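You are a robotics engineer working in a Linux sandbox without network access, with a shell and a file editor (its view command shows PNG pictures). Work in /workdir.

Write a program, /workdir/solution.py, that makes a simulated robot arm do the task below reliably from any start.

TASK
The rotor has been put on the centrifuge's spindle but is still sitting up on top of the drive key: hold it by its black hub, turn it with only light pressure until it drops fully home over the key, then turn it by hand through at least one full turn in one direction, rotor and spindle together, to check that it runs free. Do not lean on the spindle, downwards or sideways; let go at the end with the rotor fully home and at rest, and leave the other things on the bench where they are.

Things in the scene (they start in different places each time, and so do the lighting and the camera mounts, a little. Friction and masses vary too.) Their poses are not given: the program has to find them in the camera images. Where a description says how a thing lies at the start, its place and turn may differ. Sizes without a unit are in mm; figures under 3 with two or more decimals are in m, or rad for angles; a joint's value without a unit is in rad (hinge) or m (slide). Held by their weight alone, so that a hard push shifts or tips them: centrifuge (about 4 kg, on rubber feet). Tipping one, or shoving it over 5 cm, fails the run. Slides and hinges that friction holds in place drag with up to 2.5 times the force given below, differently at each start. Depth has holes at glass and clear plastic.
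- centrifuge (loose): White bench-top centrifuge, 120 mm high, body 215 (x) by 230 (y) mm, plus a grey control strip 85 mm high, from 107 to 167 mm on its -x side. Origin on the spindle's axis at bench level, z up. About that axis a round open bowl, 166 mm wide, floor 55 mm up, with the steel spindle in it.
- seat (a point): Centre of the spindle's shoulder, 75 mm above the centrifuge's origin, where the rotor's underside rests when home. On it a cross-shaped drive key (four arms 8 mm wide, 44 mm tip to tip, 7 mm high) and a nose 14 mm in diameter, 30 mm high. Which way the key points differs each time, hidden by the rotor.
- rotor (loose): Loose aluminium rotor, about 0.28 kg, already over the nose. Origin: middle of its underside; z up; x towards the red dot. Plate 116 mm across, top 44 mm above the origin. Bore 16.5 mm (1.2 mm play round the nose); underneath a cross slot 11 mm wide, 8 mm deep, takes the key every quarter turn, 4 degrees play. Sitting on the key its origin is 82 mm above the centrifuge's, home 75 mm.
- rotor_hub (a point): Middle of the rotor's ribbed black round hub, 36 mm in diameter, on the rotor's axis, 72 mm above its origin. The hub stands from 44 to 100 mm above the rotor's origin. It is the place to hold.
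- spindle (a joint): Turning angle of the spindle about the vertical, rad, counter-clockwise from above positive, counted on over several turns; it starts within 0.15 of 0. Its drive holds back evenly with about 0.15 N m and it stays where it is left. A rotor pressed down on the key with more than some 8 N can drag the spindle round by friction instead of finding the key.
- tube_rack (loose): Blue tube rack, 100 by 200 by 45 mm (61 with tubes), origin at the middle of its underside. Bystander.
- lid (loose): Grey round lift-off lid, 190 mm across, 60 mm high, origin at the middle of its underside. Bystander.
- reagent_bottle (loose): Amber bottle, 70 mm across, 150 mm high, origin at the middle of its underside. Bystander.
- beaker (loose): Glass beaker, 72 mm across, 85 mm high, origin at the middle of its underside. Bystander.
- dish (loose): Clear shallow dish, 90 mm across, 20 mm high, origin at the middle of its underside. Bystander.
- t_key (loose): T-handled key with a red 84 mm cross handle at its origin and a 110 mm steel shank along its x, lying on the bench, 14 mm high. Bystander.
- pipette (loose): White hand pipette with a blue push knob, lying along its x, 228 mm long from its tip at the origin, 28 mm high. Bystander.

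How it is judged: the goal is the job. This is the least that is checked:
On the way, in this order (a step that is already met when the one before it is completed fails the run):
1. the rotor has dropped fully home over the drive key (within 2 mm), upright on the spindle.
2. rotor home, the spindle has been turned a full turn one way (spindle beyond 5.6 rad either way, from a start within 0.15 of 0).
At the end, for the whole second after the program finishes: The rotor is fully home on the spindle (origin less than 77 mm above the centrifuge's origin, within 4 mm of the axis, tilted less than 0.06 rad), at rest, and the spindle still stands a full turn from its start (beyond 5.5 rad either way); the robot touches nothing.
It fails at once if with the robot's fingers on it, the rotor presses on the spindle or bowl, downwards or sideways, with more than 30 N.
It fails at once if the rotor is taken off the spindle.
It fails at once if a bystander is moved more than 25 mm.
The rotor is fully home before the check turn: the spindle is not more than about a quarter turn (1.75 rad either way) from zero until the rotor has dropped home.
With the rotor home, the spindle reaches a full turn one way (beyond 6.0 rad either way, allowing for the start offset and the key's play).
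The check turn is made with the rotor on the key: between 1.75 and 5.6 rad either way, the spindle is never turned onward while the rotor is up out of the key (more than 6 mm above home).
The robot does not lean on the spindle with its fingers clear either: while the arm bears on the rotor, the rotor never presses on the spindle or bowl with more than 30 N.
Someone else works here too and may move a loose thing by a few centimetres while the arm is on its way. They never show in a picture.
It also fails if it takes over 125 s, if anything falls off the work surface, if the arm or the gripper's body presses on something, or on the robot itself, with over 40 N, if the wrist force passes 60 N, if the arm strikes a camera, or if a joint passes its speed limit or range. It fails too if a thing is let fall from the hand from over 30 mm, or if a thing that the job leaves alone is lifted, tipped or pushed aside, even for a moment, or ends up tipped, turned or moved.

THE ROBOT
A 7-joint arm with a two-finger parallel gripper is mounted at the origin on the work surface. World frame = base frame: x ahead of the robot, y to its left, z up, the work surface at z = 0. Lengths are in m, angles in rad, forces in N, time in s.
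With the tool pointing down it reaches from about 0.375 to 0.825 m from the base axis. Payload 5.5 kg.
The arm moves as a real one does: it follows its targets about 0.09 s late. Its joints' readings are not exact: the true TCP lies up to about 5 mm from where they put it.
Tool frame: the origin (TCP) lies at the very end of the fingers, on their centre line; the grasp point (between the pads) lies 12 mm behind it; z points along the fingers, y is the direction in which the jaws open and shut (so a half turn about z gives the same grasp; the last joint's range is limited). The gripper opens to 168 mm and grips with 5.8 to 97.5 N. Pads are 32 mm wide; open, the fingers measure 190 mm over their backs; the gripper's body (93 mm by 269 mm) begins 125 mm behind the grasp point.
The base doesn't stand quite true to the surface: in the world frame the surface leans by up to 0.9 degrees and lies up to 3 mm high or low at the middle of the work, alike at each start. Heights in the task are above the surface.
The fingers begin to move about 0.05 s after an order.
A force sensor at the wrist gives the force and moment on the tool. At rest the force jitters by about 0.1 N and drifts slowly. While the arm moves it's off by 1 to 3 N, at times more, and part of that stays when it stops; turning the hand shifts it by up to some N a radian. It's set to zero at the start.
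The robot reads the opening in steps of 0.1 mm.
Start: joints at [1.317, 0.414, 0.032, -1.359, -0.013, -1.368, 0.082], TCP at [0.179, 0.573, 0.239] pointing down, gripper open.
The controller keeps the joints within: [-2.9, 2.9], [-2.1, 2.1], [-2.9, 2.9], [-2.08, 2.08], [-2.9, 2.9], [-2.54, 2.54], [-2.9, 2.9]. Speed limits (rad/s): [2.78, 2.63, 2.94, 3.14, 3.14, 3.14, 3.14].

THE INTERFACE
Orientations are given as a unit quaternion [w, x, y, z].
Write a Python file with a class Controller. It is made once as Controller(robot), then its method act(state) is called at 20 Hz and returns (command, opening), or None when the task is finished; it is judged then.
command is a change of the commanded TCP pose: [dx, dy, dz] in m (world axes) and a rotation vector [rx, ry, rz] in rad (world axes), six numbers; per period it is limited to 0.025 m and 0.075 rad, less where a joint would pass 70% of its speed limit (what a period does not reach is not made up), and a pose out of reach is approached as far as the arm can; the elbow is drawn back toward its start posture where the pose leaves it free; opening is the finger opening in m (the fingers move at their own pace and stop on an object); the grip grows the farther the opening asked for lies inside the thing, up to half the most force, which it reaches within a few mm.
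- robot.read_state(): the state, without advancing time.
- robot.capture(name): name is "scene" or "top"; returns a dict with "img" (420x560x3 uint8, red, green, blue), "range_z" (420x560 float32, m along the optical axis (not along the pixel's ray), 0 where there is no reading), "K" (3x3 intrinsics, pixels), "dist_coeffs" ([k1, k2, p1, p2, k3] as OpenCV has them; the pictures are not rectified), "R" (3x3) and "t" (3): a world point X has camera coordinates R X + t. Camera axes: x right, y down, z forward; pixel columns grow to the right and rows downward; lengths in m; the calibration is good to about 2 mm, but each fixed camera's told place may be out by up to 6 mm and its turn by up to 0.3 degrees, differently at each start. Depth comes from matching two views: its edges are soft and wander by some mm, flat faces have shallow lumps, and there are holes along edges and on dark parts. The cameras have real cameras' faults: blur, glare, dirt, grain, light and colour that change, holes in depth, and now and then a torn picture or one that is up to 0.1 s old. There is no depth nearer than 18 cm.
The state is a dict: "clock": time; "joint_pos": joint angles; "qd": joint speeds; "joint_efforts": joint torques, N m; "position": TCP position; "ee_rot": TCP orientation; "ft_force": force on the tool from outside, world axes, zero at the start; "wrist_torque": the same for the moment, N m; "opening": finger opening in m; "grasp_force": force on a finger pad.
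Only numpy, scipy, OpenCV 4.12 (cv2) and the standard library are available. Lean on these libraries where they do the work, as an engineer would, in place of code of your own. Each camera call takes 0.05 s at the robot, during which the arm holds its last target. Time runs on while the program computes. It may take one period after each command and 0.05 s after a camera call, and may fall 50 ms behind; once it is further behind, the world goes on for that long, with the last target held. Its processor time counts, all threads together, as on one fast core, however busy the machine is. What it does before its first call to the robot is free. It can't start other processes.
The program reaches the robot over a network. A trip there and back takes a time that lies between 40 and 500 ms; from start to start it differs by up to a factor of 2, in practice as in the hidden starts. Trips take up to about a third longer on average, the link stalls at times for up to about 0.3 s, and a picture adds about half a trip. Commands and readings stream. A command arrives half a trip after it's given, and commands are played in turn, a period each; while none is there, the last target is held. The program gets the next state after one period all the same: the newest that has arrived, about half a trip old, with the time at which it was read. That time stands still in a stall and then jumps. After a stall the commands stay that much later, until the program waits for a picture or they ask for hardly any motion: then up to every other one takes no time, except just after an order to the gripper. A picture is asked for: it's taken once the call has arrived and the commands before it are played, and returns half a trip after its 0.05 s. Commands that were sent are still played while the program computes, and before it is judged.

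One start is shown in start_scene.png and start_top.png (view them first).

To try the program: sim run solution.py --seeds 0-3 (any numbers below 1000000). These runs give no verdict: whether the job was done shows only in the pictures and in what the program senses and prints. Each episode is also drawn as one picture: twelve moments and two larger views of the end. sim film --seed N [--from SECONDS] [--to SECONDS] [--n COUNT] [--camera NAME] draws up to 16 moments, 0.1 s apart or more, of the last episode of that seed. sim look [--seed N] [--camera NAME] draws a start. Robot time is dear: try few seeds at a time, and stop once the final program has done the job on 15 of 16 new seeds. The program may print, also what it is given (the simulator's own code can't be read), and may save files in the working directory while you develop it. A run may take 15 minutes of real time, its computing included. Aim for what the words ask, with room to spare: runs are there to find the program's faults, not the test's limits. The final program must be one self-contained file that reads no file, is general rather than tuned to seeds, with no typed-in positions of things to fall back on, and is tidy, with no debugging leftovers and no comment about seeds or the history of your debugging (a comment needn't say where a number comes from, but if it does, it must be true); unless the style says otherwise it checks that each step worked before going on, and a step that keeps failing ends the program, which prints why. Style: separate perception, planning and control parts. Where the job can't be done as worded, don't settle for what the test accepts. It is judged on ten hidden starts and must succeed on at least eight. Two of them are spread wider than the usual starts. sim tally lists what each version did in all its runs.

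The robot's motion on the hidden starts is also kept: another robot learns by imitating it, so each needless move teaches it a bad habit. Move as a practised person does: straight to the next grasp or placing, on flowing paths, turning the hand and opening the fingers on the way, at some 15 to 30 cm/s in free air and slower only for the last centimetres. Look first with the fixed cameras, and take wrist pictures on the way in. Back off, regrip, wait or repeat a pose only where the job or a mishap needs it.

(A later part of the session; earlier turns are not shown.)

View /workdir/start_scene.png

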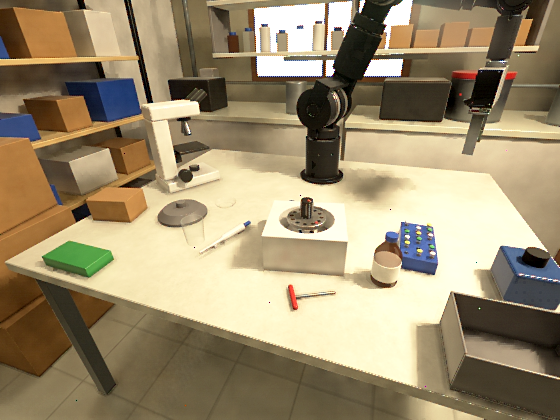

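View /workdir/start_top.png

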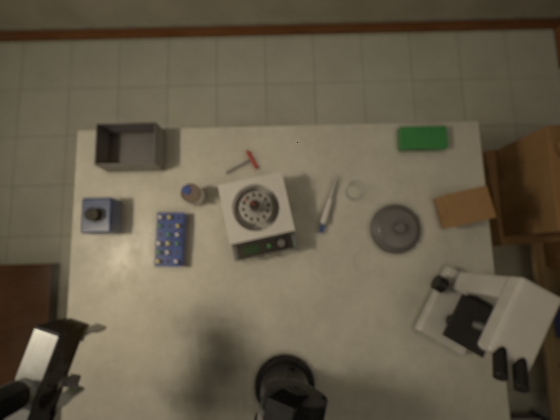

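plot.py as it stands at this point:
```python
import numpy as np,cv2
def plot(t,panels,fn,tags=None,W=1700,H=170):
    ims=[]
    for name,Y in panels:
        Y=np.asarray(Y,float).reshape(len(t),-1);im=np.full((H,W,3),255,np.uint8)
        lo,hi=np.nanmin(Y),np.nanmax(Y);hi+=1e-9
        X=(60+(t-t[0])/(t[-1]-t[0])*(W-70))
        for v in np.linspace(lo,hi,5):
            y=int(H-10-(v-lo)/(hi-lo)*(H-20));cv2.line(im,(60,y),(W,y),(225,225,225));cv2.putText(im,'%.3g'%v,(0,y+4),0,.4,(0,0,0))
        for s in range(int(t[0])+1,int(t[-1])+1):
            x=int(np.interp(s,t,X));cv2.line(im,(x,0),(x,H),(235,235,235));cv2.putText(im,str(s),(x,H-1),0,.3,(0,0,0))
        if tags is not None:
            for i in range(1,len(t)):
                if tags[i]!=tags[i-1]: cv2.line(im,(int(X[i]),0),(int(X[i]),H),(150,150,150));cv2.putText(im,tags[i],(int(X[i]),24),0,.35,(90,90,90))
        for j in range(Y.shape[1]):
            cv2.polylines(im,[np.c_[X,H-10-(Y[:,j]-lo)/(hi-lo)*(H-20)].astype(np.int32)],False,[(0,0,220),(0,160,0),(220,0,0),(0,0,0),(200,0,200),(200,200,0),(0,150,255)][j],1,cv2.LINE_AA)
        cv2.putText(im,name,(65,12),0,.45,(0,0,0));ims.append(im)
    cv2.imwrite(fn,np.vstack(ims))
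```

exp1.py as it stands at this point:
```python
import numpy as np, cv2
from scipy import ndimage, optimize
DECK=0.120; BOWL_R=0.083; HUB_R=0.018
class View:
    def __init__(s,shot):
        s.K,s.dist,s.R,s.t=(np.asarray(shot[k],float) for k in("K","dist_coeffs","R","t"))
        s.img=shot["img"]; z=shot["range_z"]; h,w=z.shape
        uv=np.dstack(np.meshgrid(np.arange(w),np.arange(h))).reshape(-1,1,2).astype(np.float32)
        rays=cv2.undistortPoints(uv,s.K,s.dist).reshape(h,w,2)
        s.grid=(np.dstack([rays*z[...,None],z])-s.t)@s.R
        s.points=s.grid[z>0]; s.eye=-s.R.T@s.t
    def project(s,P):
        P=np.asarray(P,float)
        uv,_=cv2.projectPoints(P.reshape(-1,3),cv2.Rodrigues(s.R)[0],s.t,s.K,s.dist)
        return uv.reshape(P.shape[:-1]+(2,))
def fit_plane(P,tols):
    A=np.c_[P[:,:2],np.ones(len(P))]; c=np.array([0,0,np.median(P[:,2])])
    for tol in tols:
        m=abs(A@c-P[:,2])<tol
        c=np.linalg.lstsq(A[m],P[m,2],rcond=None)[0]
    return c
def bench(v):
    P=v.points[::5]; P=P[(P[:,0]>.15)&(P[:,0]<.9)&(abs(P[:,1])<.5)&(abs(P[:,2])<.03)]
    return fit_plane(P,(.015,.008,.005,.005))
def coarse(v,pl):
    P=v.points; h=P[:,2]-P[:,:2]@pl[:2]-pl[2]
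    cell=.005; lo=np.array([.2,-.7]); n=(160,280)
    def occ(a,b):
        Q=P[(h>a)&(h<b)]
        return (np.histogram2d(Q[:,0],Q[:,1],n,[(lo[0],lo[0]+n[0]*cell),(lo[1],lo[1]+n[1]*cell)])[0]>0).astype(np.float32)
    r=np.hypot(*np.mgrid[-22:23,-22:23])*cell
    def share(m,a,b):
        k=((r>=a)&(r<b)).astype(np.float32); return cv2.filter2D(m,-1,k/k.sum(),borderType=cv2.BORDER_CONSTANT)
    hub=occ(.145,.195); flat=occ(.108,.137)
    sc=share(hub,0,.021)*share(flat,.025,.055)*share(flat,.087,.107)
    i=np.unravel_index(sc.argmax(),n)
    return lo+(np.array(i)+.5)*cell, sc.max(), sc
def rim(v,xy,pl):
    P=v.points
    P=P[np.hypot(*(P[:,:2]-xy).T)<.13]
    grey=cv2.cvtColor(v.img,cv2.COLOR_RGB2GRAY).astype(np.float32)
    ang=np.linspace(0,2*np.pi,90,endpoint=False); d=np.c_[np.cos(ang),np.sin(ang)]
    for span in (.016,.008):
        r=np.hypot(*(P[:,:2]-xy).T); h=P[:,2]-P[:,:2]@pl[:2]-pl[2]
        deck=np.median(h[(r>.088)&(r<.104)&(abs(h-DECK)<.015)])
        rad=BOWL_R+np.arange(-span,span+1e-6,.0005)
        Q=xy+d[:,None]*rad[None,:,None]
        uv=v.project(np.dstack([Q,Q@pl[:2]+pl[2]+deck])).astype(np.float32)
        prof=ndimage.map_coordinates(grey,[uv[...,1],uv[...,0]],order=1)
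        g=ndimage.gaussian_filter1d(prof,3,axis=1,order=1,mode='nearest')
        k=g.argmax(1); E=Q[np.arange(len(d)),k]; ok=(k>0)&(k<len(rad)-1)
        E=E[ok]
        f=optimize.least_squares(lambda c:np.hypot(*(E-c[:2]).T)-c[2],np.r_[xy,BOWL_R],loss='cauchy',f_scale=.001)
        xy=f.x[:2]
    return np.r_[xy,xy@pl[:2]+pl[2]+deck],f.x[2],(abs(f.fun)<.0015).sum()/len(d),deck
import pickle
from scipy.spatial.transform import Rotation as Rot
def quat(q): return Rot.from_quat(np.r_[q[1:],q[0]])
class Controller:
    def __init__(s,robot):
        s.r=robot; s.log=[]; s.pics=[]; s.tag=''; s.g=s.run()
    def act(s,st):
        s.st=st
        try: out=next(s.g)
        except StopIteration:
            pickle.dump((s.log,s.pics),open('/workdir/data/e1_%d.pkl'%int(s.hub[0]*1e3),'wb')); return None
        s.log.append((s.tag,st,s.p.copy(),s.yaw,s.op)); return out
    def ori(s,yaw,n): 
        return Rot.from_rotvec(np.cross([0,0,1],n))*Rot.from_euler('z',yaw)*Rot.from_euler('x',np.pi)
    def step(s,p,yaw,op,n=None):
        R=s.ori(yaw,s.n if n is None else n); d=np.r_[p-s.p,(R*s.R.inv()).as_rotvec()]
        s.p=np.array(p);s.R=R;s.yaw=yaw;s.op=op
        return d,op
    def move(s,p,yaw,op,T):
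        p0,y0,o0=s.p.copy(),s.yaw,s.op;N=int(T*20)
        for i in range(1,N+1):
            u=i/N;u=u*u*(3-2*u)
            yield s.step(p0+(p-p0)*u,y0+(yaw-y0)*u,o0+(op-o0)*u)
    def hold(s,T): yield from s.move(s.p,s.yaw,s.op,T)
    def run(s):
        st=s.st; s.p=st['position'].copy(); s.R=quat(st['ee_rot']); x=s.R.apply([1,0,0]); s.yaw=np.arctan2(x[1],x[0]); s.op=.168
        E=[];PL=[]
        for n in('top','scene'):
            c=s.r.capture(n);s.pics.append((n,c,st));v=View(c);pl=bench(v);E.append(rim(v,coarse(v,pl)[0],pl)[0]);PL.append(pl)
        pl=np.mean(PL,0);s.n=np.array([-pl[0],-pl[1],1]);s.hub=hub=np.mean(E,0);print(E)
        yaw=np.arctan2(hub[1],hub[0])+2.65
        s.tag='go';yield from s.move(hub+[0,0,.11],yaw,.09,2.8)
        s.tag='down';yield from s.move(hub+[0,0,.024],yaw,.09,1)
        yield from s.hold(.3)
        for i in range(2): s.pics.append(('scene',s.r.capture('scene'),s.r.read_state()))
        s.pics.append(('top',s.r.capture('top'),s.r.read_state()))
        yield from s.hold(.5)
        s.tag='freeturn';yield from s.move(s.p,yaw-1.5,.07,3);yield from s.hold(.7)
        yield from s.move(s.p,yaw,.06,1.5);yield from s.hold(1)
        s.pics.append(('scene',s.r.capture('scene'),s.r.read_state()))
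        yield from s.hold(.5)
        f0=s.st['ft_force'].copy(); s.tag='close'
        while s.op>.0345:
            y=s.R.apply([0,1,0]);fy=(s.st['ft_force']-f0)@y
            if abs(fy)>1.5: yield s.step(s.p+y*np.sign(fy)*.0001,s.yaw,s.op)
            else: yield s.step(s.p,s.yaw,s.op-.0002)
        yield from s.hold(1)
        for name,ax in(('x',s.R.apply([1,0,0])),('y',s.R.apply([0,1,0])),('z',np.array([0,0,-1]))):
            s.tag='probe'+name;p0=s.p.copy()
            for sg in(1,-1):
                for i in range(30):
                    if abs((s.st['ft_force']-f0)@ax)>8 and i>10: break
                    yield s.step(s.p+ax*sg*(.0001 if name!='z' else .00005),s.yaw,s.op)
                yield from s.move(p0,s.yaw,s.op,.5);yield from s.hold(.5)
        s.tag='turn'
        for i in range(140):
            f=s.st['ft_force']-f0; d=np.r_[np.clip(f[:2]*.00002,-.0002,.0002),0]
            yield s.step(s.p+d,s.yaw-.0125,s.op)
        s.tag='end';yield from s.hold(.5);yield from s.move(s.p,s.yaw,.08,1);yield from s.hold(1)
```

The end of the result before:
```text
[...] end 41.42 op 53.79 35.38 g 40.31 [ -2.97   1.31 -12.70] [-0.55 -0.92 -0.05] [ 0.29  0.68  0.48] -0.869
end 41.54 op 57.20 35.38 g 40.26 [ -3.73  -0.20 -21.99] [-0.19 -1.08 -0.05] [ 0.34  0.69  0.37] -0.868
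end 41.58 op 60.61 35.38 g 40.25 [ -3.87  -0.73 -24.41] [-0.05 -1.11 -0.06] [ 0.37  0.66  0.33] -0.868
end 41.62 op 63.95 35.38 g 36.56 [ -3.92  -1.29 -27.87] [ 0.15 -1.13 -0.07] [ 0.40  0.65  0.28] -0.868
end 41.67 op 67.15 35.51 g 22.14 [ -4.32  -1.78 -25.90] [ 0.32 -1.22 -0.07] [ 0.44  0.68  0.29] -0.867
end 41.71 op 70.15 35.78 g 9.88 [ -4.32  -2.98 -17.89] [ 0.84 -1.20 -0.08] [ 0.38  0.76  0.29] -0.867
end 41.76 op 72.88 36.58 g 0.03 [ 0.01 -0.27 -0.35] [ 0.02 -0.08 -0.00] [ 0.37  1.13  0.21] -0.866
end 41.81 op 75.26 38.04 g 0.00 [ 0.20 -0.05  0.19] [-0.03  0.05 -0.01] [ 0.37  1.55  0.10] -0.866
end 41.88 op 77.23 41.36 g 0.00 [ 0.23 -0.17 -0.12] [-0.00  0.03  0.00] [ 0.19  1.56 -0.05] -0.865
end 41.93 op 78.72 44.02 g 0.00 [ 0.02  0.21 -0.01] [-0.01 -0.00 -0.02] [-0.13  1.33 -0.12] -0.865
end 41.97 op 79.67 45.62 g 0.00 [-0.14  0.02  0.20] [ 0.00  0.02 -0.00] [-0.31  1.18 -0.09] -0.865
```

```bash
cd /workdir; cat > a3.py <<'E'
import pickle,sys,numpy as np,cv2
from exp1 import quat,View
log,pics=pickle.load(open(sys.argv[1],'rb'))
rows=[]
for n,c,st in pics[2:]:
    if n!='scene':continue
    v=View(c);R=quat(st['ee_rot']);P=R.inv().apply(v.points-st['position'])*1e3
    P=P[(abs(P[:,0])<100)&(abs(P[:,1])<160)&(P[:,2]>-330)&(P[:,2]<30)]
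    row=[]
    for a,b,m in((1,2,P[:,2]<99),(0,2,P[:,2]<99),(1,0,(P[:,2]<-150)&(P[:,2]>-200)),(1,0,(P[:,2]<0)&(P[:,2]>-35))):
        im=np.full((700,450 if a==0 else 560,3),255,np.uint8);s=1.8 if b==2 else (2 if m is not None and P[m,2].mean()<-100 else 4)
        oy=620 if b==2 else 350;ox=im.shape[1]//2
        for k in range(-300,300,20):
            cv2.line(im,(int(ox+k*s),0),(int(ox+k*s),700),(220,220,220) if k else (0,0,255));cv2.line(im,(0,int(oy+k*s)),(600,int(oy+k*s)),(220,220,220) if k else (0,0,255))
        for p in P[m]: cv2.circle(im,(int(ox+p[a]*s),int(oy+p[b]*s)),1,(0,0,0),-1)
        row.append(im)
    rows.append(np.hstack(row))
cv2.imwrite('c.png',np.vstack([rows[0],rows[-1]]))
E
python3 a3.py data/e1_432.pkl
```

View /workdir/c.png

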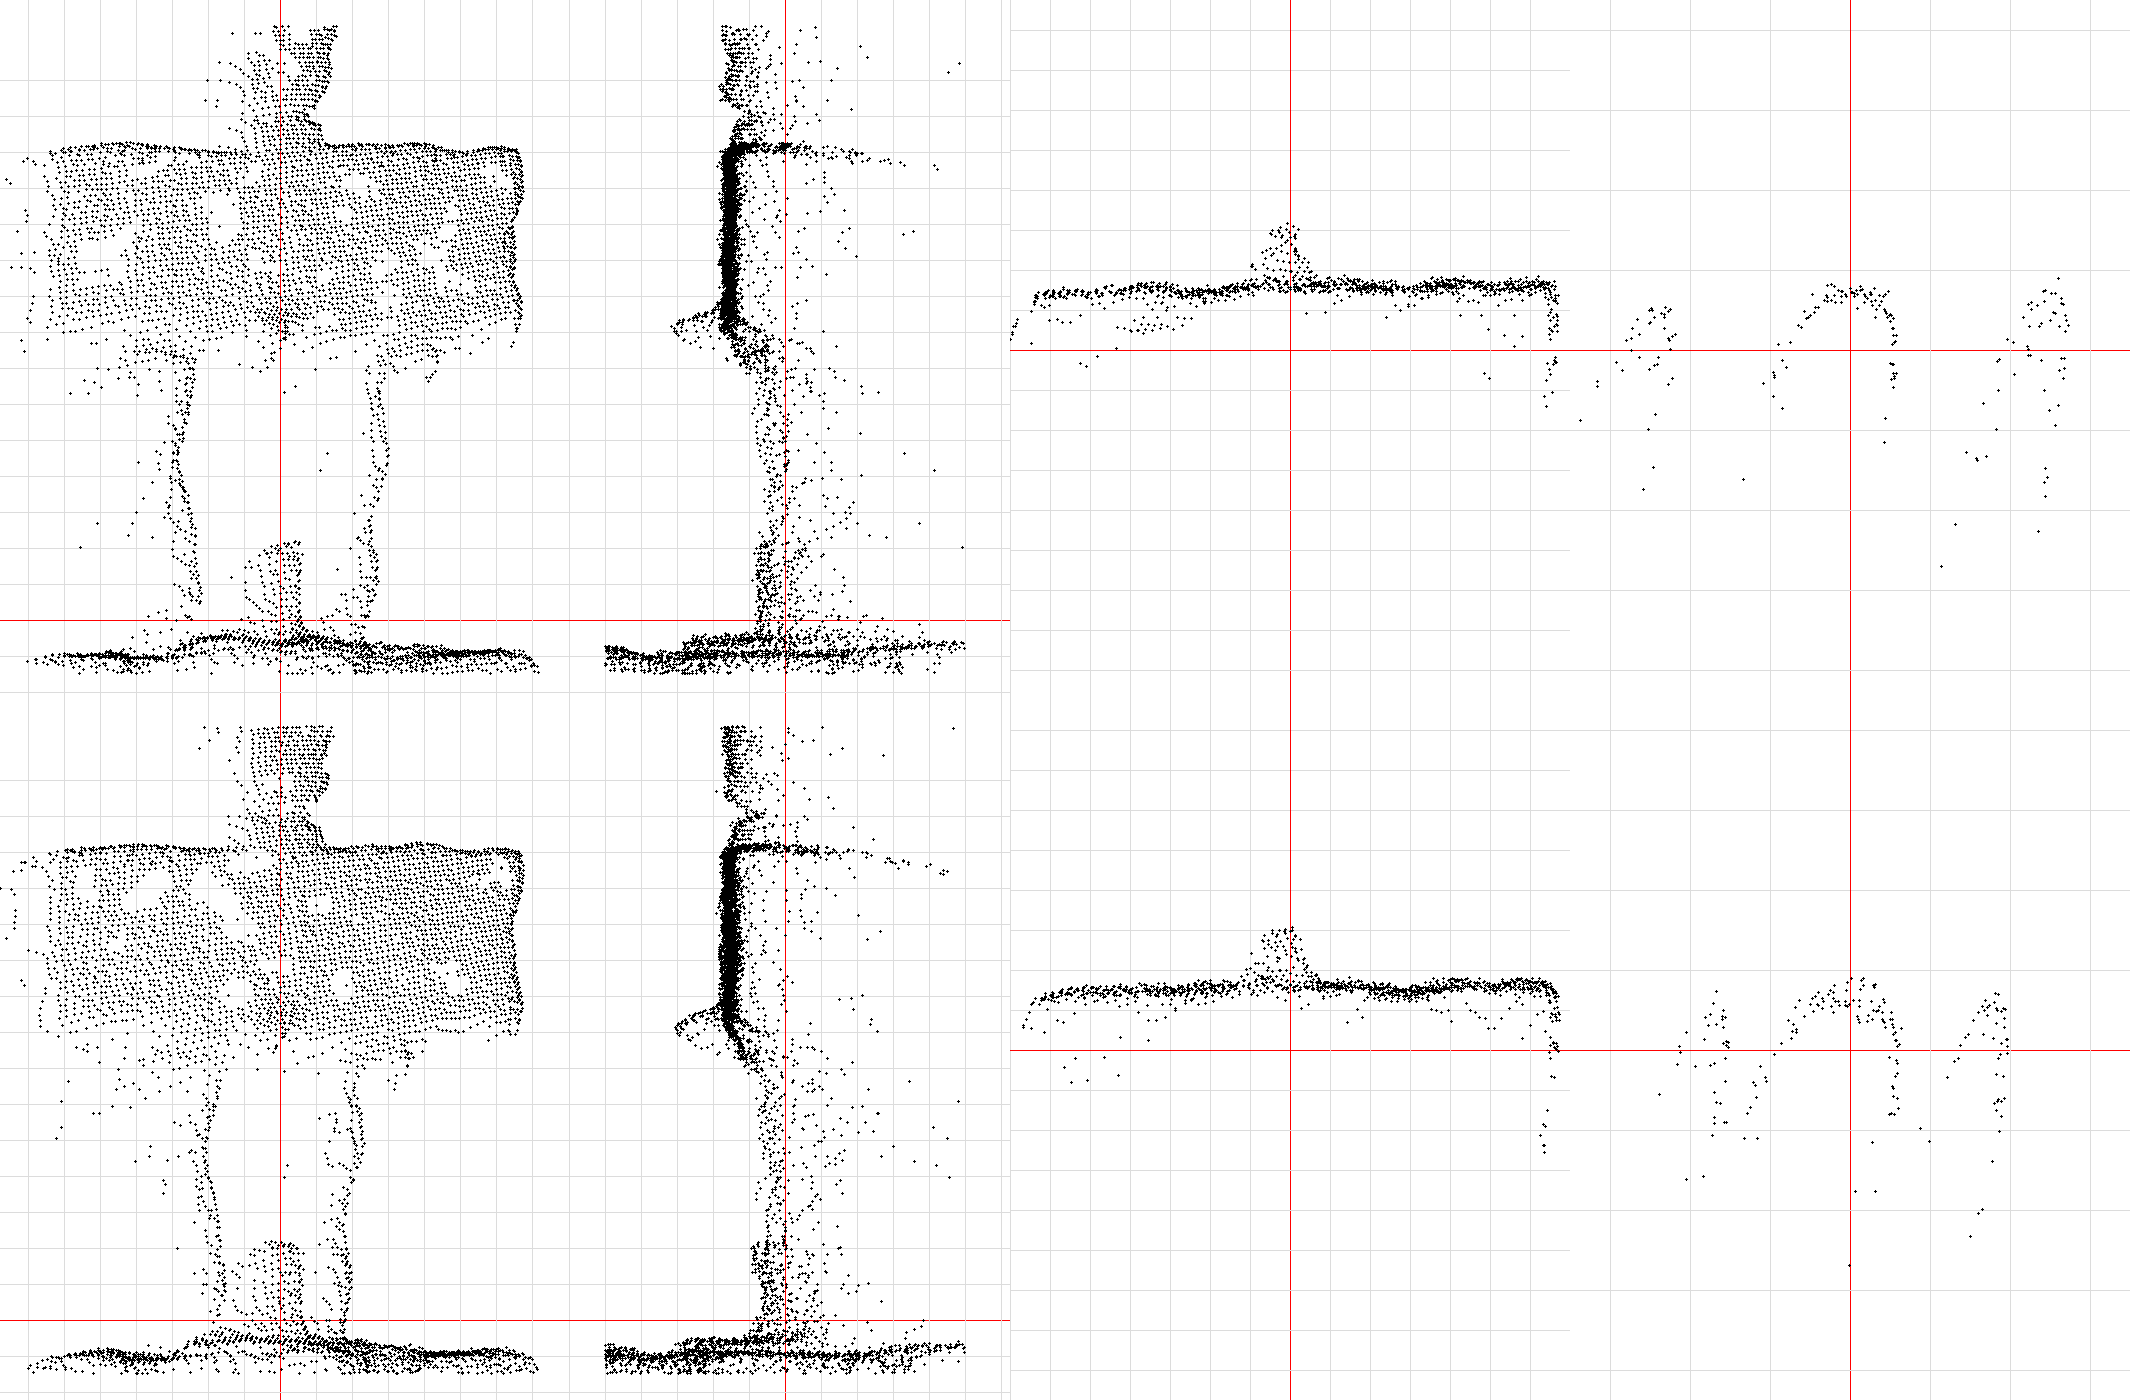

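```bash
cd /workdir; python3 - <<'E'
s=open('exp1.py').read()
i=s.index("        s.tag='go'")
s=s[:i].replace("e1_","e2_")+'''        s.tag='go';yield from s.move(hub+[0,0,.11],yaw,.15,2.8)
        s.tag='down';yield from s.move(hub+[0,0,.024],yaw,.15,1)
        yield from s.hold(.2)
        s.pics.append(('scene',s.r.capture('scene'),s.r.read_state()))
        yield from s.move(s.p,yaw,.055,1.2);yield from s.hold(.5)
        s.tag='close'; touched=False
        def lat():
            R=quat(s.st['ee_rot']);M=R.inv().apply(s.st['wrist_torque']);return np.array([M[1],-M[0],0])/.31
        shift=0
        for i in range(70):
            f=lat();y=s.R.apply([0,1,0])
            if not touched and abs(f[1])>.3:
                touched=True;shift=np.sign(f[1])*max(s.st['opening']-.036,0)/2;print('touch',shift)
            d=np.clip(shift,-.0005,.0005);shift-=d
            yield s.step(s.p+y*d,s.yaw,max(s.op-.0004,.03595))
        def turn(N,w,op):
            o0=s.op
            for i in range(N):
                f=s.R.apply(lat());f[2]=0
                d=np.clip(f*.00005,-.0003,.0003)
                if s.st['ft_force'][2]>5:d[2]=.00005
                yield s.step(s.p+d,s.yaw-w*.05,o0+(op-o0)*(i+1)/N)
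        s.tag='search';yield from turn(80,.5,s.op)
        s.tag='ramp';yield from turn(80,.5,.0354)
        s.tag='fast';yield from turn(20,1.,.0354)
        s.tag='end';yield from s.move(s.p,s.yaw,.08,1);yield from s.hold(.5)
        s.pics.append(('scene',s.r.capture('scene'),s.r.read_state()))
'''
open('exp2.py','w').write(s)
E
sim run exp2.py --seeds 0-1; ls data
```

```text
seed 0: ran (23.54 s)
  peaks (forces smoothed over 0.04 s; joint_speed as a share of its limit): {'wrist_N': 4.67, 'joint_speed': 0.46}
  printed:
    [array([0.43469946, 0.14233017, 0.11608197]), array([0.42981326, 0.14048938, 0.12705441])]
    touch -0.0016175000000000009
seed 1: ran (23.11 s)
  peaks (forces smoothed over 0.04 s; joint_speed as a share of its limit): {'wrist_N': 10.9, 'joint_speed': 0.48}
  printed:
    [array([0.60655837, 0.11881898, 0.1218545 ]), array([0.61595963, 0.11320972, 0.11489221])]
    touch -0.0006200000000000025
seed 0 drawn, picture: /workdir/pics/film_9_0.png
seed 1 drawn, picture: /workdir/pics/film_9_1.png
2 run
c0.pkl
c1.pkl
c2.pkl
c3.pkl
c4.pkl
c5.pkl
e1_432.pkl
e2_432.pkl
e2_611.pkl
```

```bash
cd /workdir; cat > a4.py <<'E'
import pickle,sys,numpy as np,cv2
from plot import plot
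from exp1 import quat
g=lambda k,L:np.array([l[1][k] for l in L])
def P(L,fn):
    t=g('clock',L);F=g('ft_force',L);R=[quat(q) for q in g('ee_rot',L)]
    p=g('position',L);pc=np.array([l[2] for l in L])
    Mt=np.array([r.inv().apply(f) for r,f in zip(R,g('wrist_torque',L))]);ref=pc[len(L)//2]
    plot(t,[('Fz',F[:,2]),('lat tool',np.c_[Mt[:,1],-Mt[:,0]]/.31),('Mz',Mt[:,2]),('pos/cmd',np.clip(np.c_[p-ref,pc-ref]*1e3,-8,8)),('q7',g('joint_pos',L)[:,6]),('op',np.clip(np.c_[g('opening',L),[l[4] for l in L]]*1e3,0,42)),('grasp',g('grasp_force',L))],fn,[l[0] for l in L],W=1500,H=150)
if __name__=='__main__':
  for f,o in zip(sys.argv[1:],'abcd'):
    log,pics=pickle.load(open(f,'rb'))
    i=[k for k,l in enumerate(log) if l[4]<.06][0]
    P(log[i:],o+'.png')
E
python3 a4.py data/e2_432.pkl data/e2_611.pkl
```

View /workdir/a.png

View /workdir/b.png

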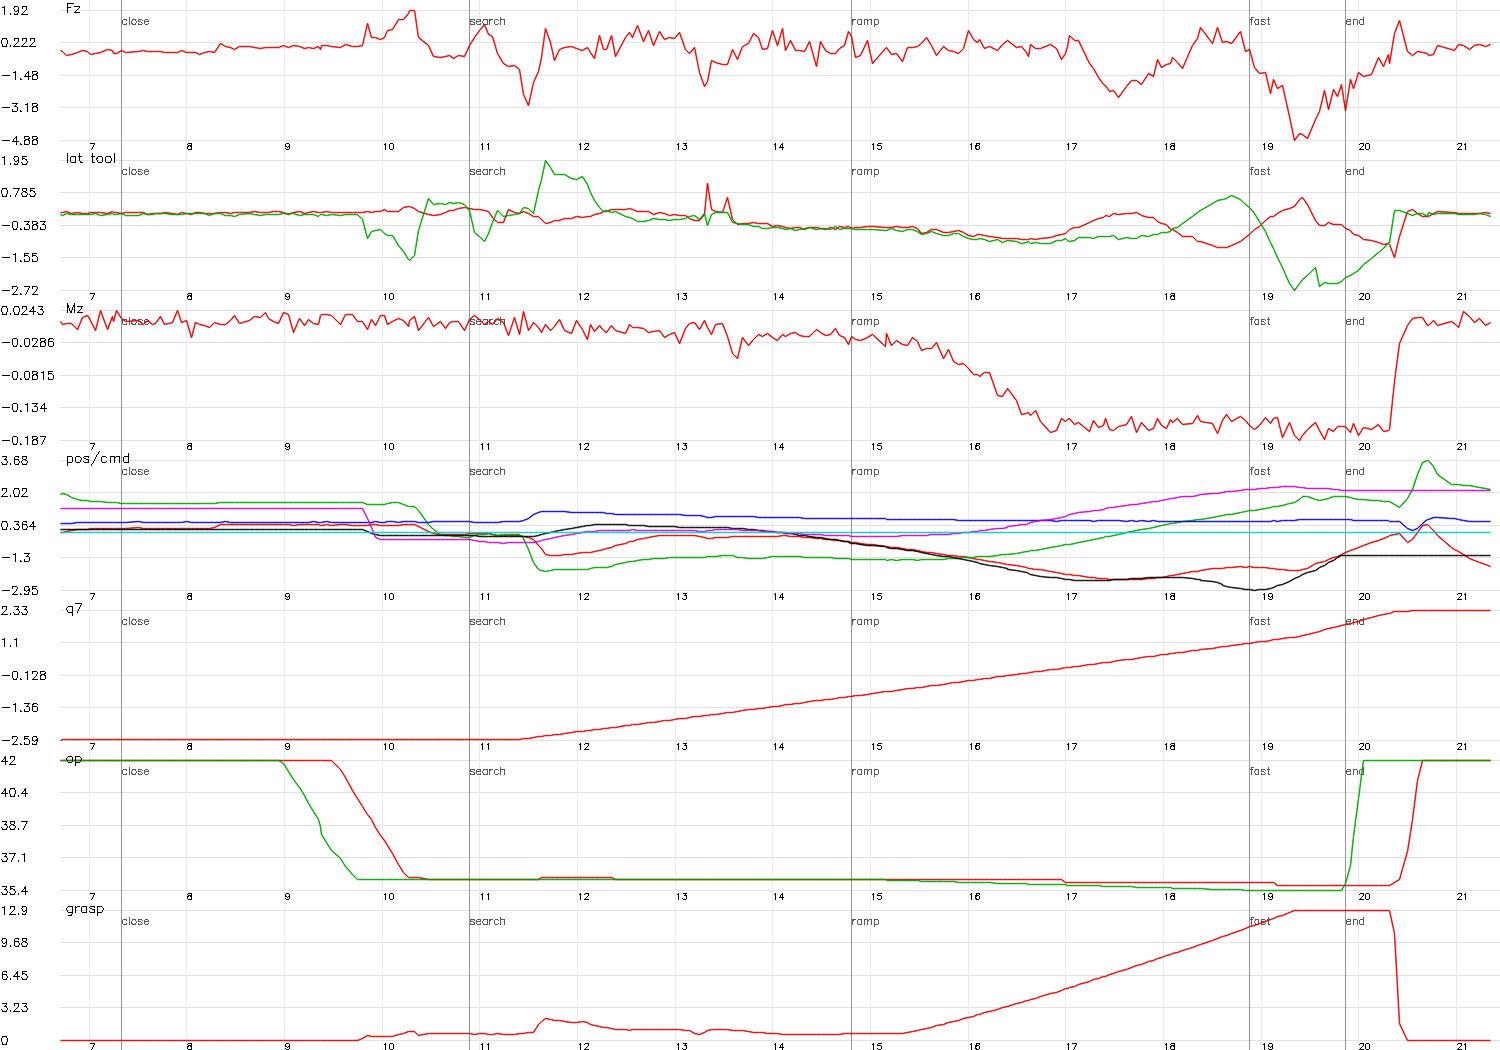

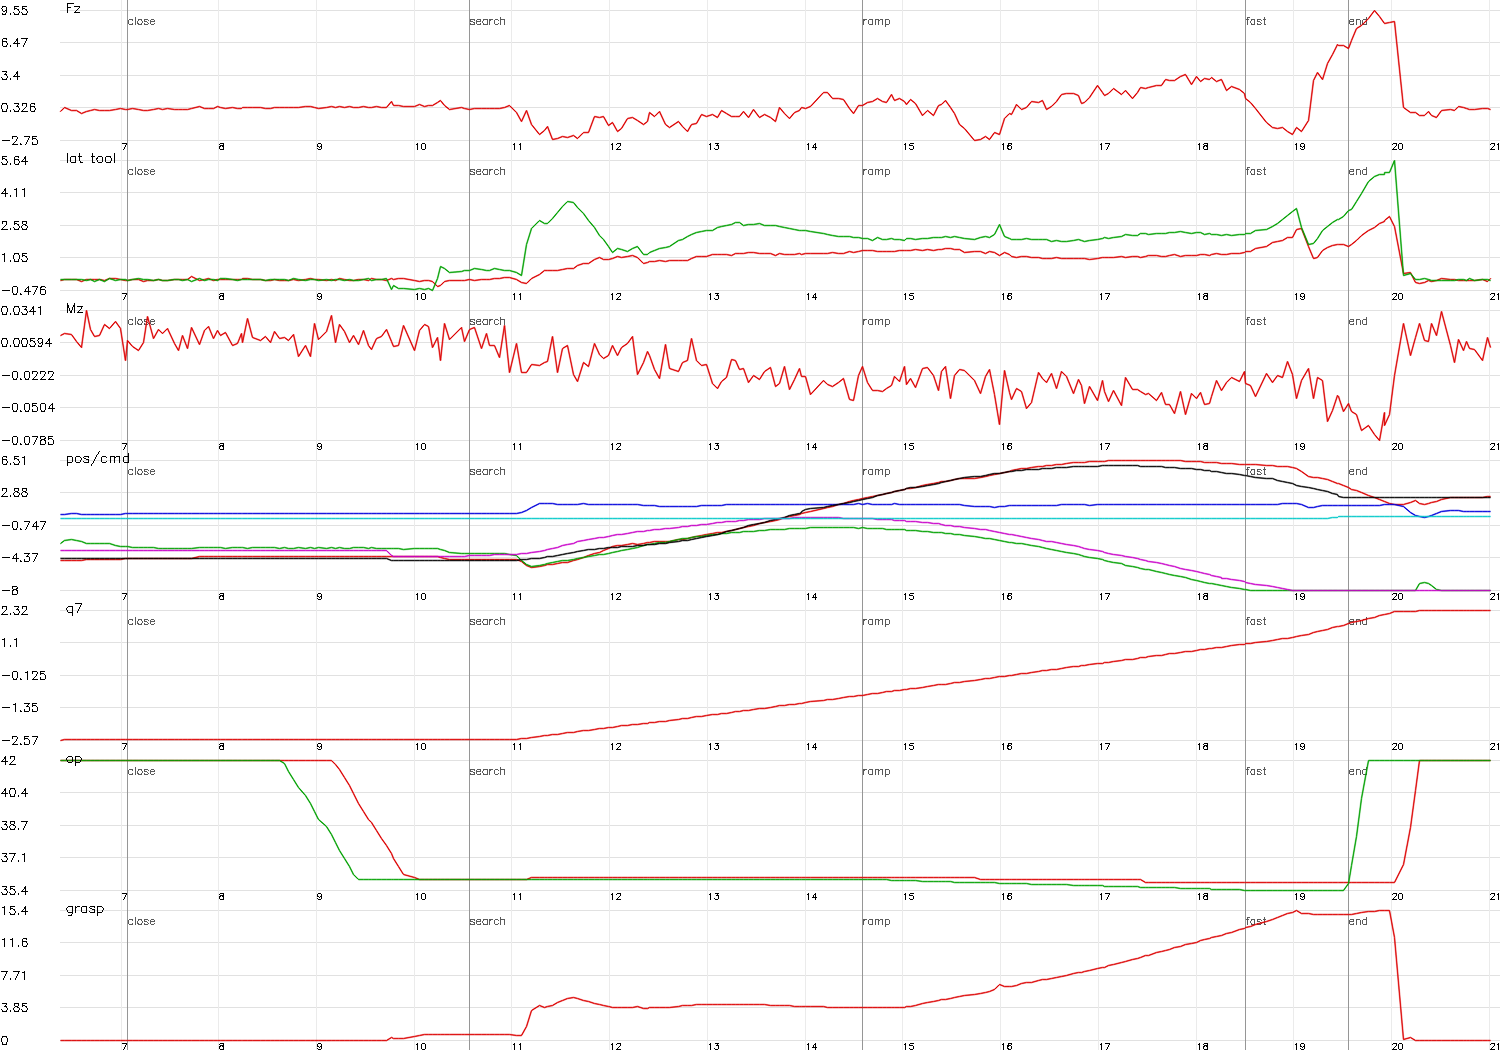

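```bash
cd /workdir; cat > a5.py <<'E'
import pickle,sys,numpy as np,cv2
from exp1 import *
np.set_printoptions(precision=1,suppress=True,linewidth=200,floatmode='fixed',sign=' ')
for f in sys.argv[1:]:
    log,pics=pickle.load(open(f,'rb'))
    L=[l[1] for l in log if l[0] in('search','ramp','fast')][15:]
    p=np.array([s['position'][:2] for s in L]);Rs=[quat(s['ee_rot']).as_matrix()[:2,:2] for s in L]
    A=np.vstack([np.c_[np.eye(2),-R] for R in Rs]);x=np.linalg.lstsq(A,p.ravel(),rcond=None)[0]
    for n,c,st in pics[2:]:
        R=quat(st['ee_rot']);tool=lambda P:R.inv().apply(P-st['position'])*1e3
        print(f,'truth',tool(np.r_[x[:2],st['position'][2]]),'e',x[2:]*1e3,'eye',tool(View(c).eye))
        v=View(c);pl=bench(v);r=rim(v,x[:2],pl);print('  rim',tool(r[0]),'%.4f %.2f'%r[1:3])
        P=tool(v.points);w=st['opening']*500
        F=P[(abs(abs(P[:,0])-30)<15)&(abs(P[:,1])<110)&(P[:,2]<-185)&(P[:,2]>-245)]
        print('  face',np.median(F[:,0]),len(F))
        print('  fingers',np.array([np.median(P[(abs(P[:,0])<25)&(abs(P[:,1]-s*(w+6))<18)&(P[:,2]<-20)&(P[:,2]>-120)],0) for s in(-1,1)]).ravel())
        H=P[(abs(P[:,0])<35)&(abs(P[:,1])<30)&(P[:,2]<-5)&(P[:,2]>-30)]
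        ff=optimize.least_squares(lambda c:np.hypot(*(H[:,:2]-c).T)-18,[0,0],loss='cauchy',f_scale=2);print('  hub',ff.x,np.median(H,0),len(H))
        rr=np.hypot(*(v.points[:,:2]-r[0][:2]).T);h=v.points[:,2]-v.points[:,:2]@pl[:2]-pl[2]
        print('  plate',1e3*(np.median(h[(rr>.026)&(rr<.052)&(abs(h-.122)<.015)])-r[3]))
E
python3 a5.py data/e2_432.pkl data/e2_611.pkl
```

```text
data/e2_432.pkl truth [ 0.7 -2.0  0.0] e [ 1.2 -0.0] eye [-857.9  286.3 -424.6]
  rim [ 2.6 -1.0 18.6] 0.0806 0.58
  face -30.421923671045413 1341
  fingers [ -4.9 -85.5 -64.8  -5.7  83.1 -66.1]
  hub [ 4.0 -2.1] [-10.4   2.7 -17.5] 66
  plate 5.321902932311106
data/e2_432.pkl truth [ 2.3 -1.5  0.0] e [ 1.2 -0.0] eye [-517.8 -743.6 -423.0]
  rim [  3.5   0.6  19.1] 0.0814 0.58
  face -29.516646376454485 866
  fingers [ -3.0 -52.9 -71.1  -4.1  47.1 -67.4]
  hub [ 4.0 -0.8] [ -8.7  -9.7 -18.6] 55
  plate -0.8877934378961061
data/e2_611.pkl truth [-6.4 -0.5  0.0] e [-4.7  2.0] eye [-646.3  345.8 -386.7]
  rim [-5.3 -0.6 27.3] 0.0824 0.72
  face -28.65127154453706 1777
  fingers [ -2.7 -84.1 -69.9  -8.4  86.5 -72.0]
  hub [-4.1 -1.6] [-18.8   5.9 -16.2] 81
  plate 5.733349916403229
data/e2_611.pkl truth [-1.2  2.1 -0.0] e [-4.7  2.0] eye [-515.3 -513.4 -385.1]
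  rim [-0.1  3.7 28.3] 0.0824 0.73
  face -28.101532156427204 1311
  fingers [ -3.5 -52.0 -72.4  -3.1  47.2 -58.4]
  hub [ 1.1  1.5] [-10.2  -7.0 -16.4] 99
  plate 6.320566888488005
```

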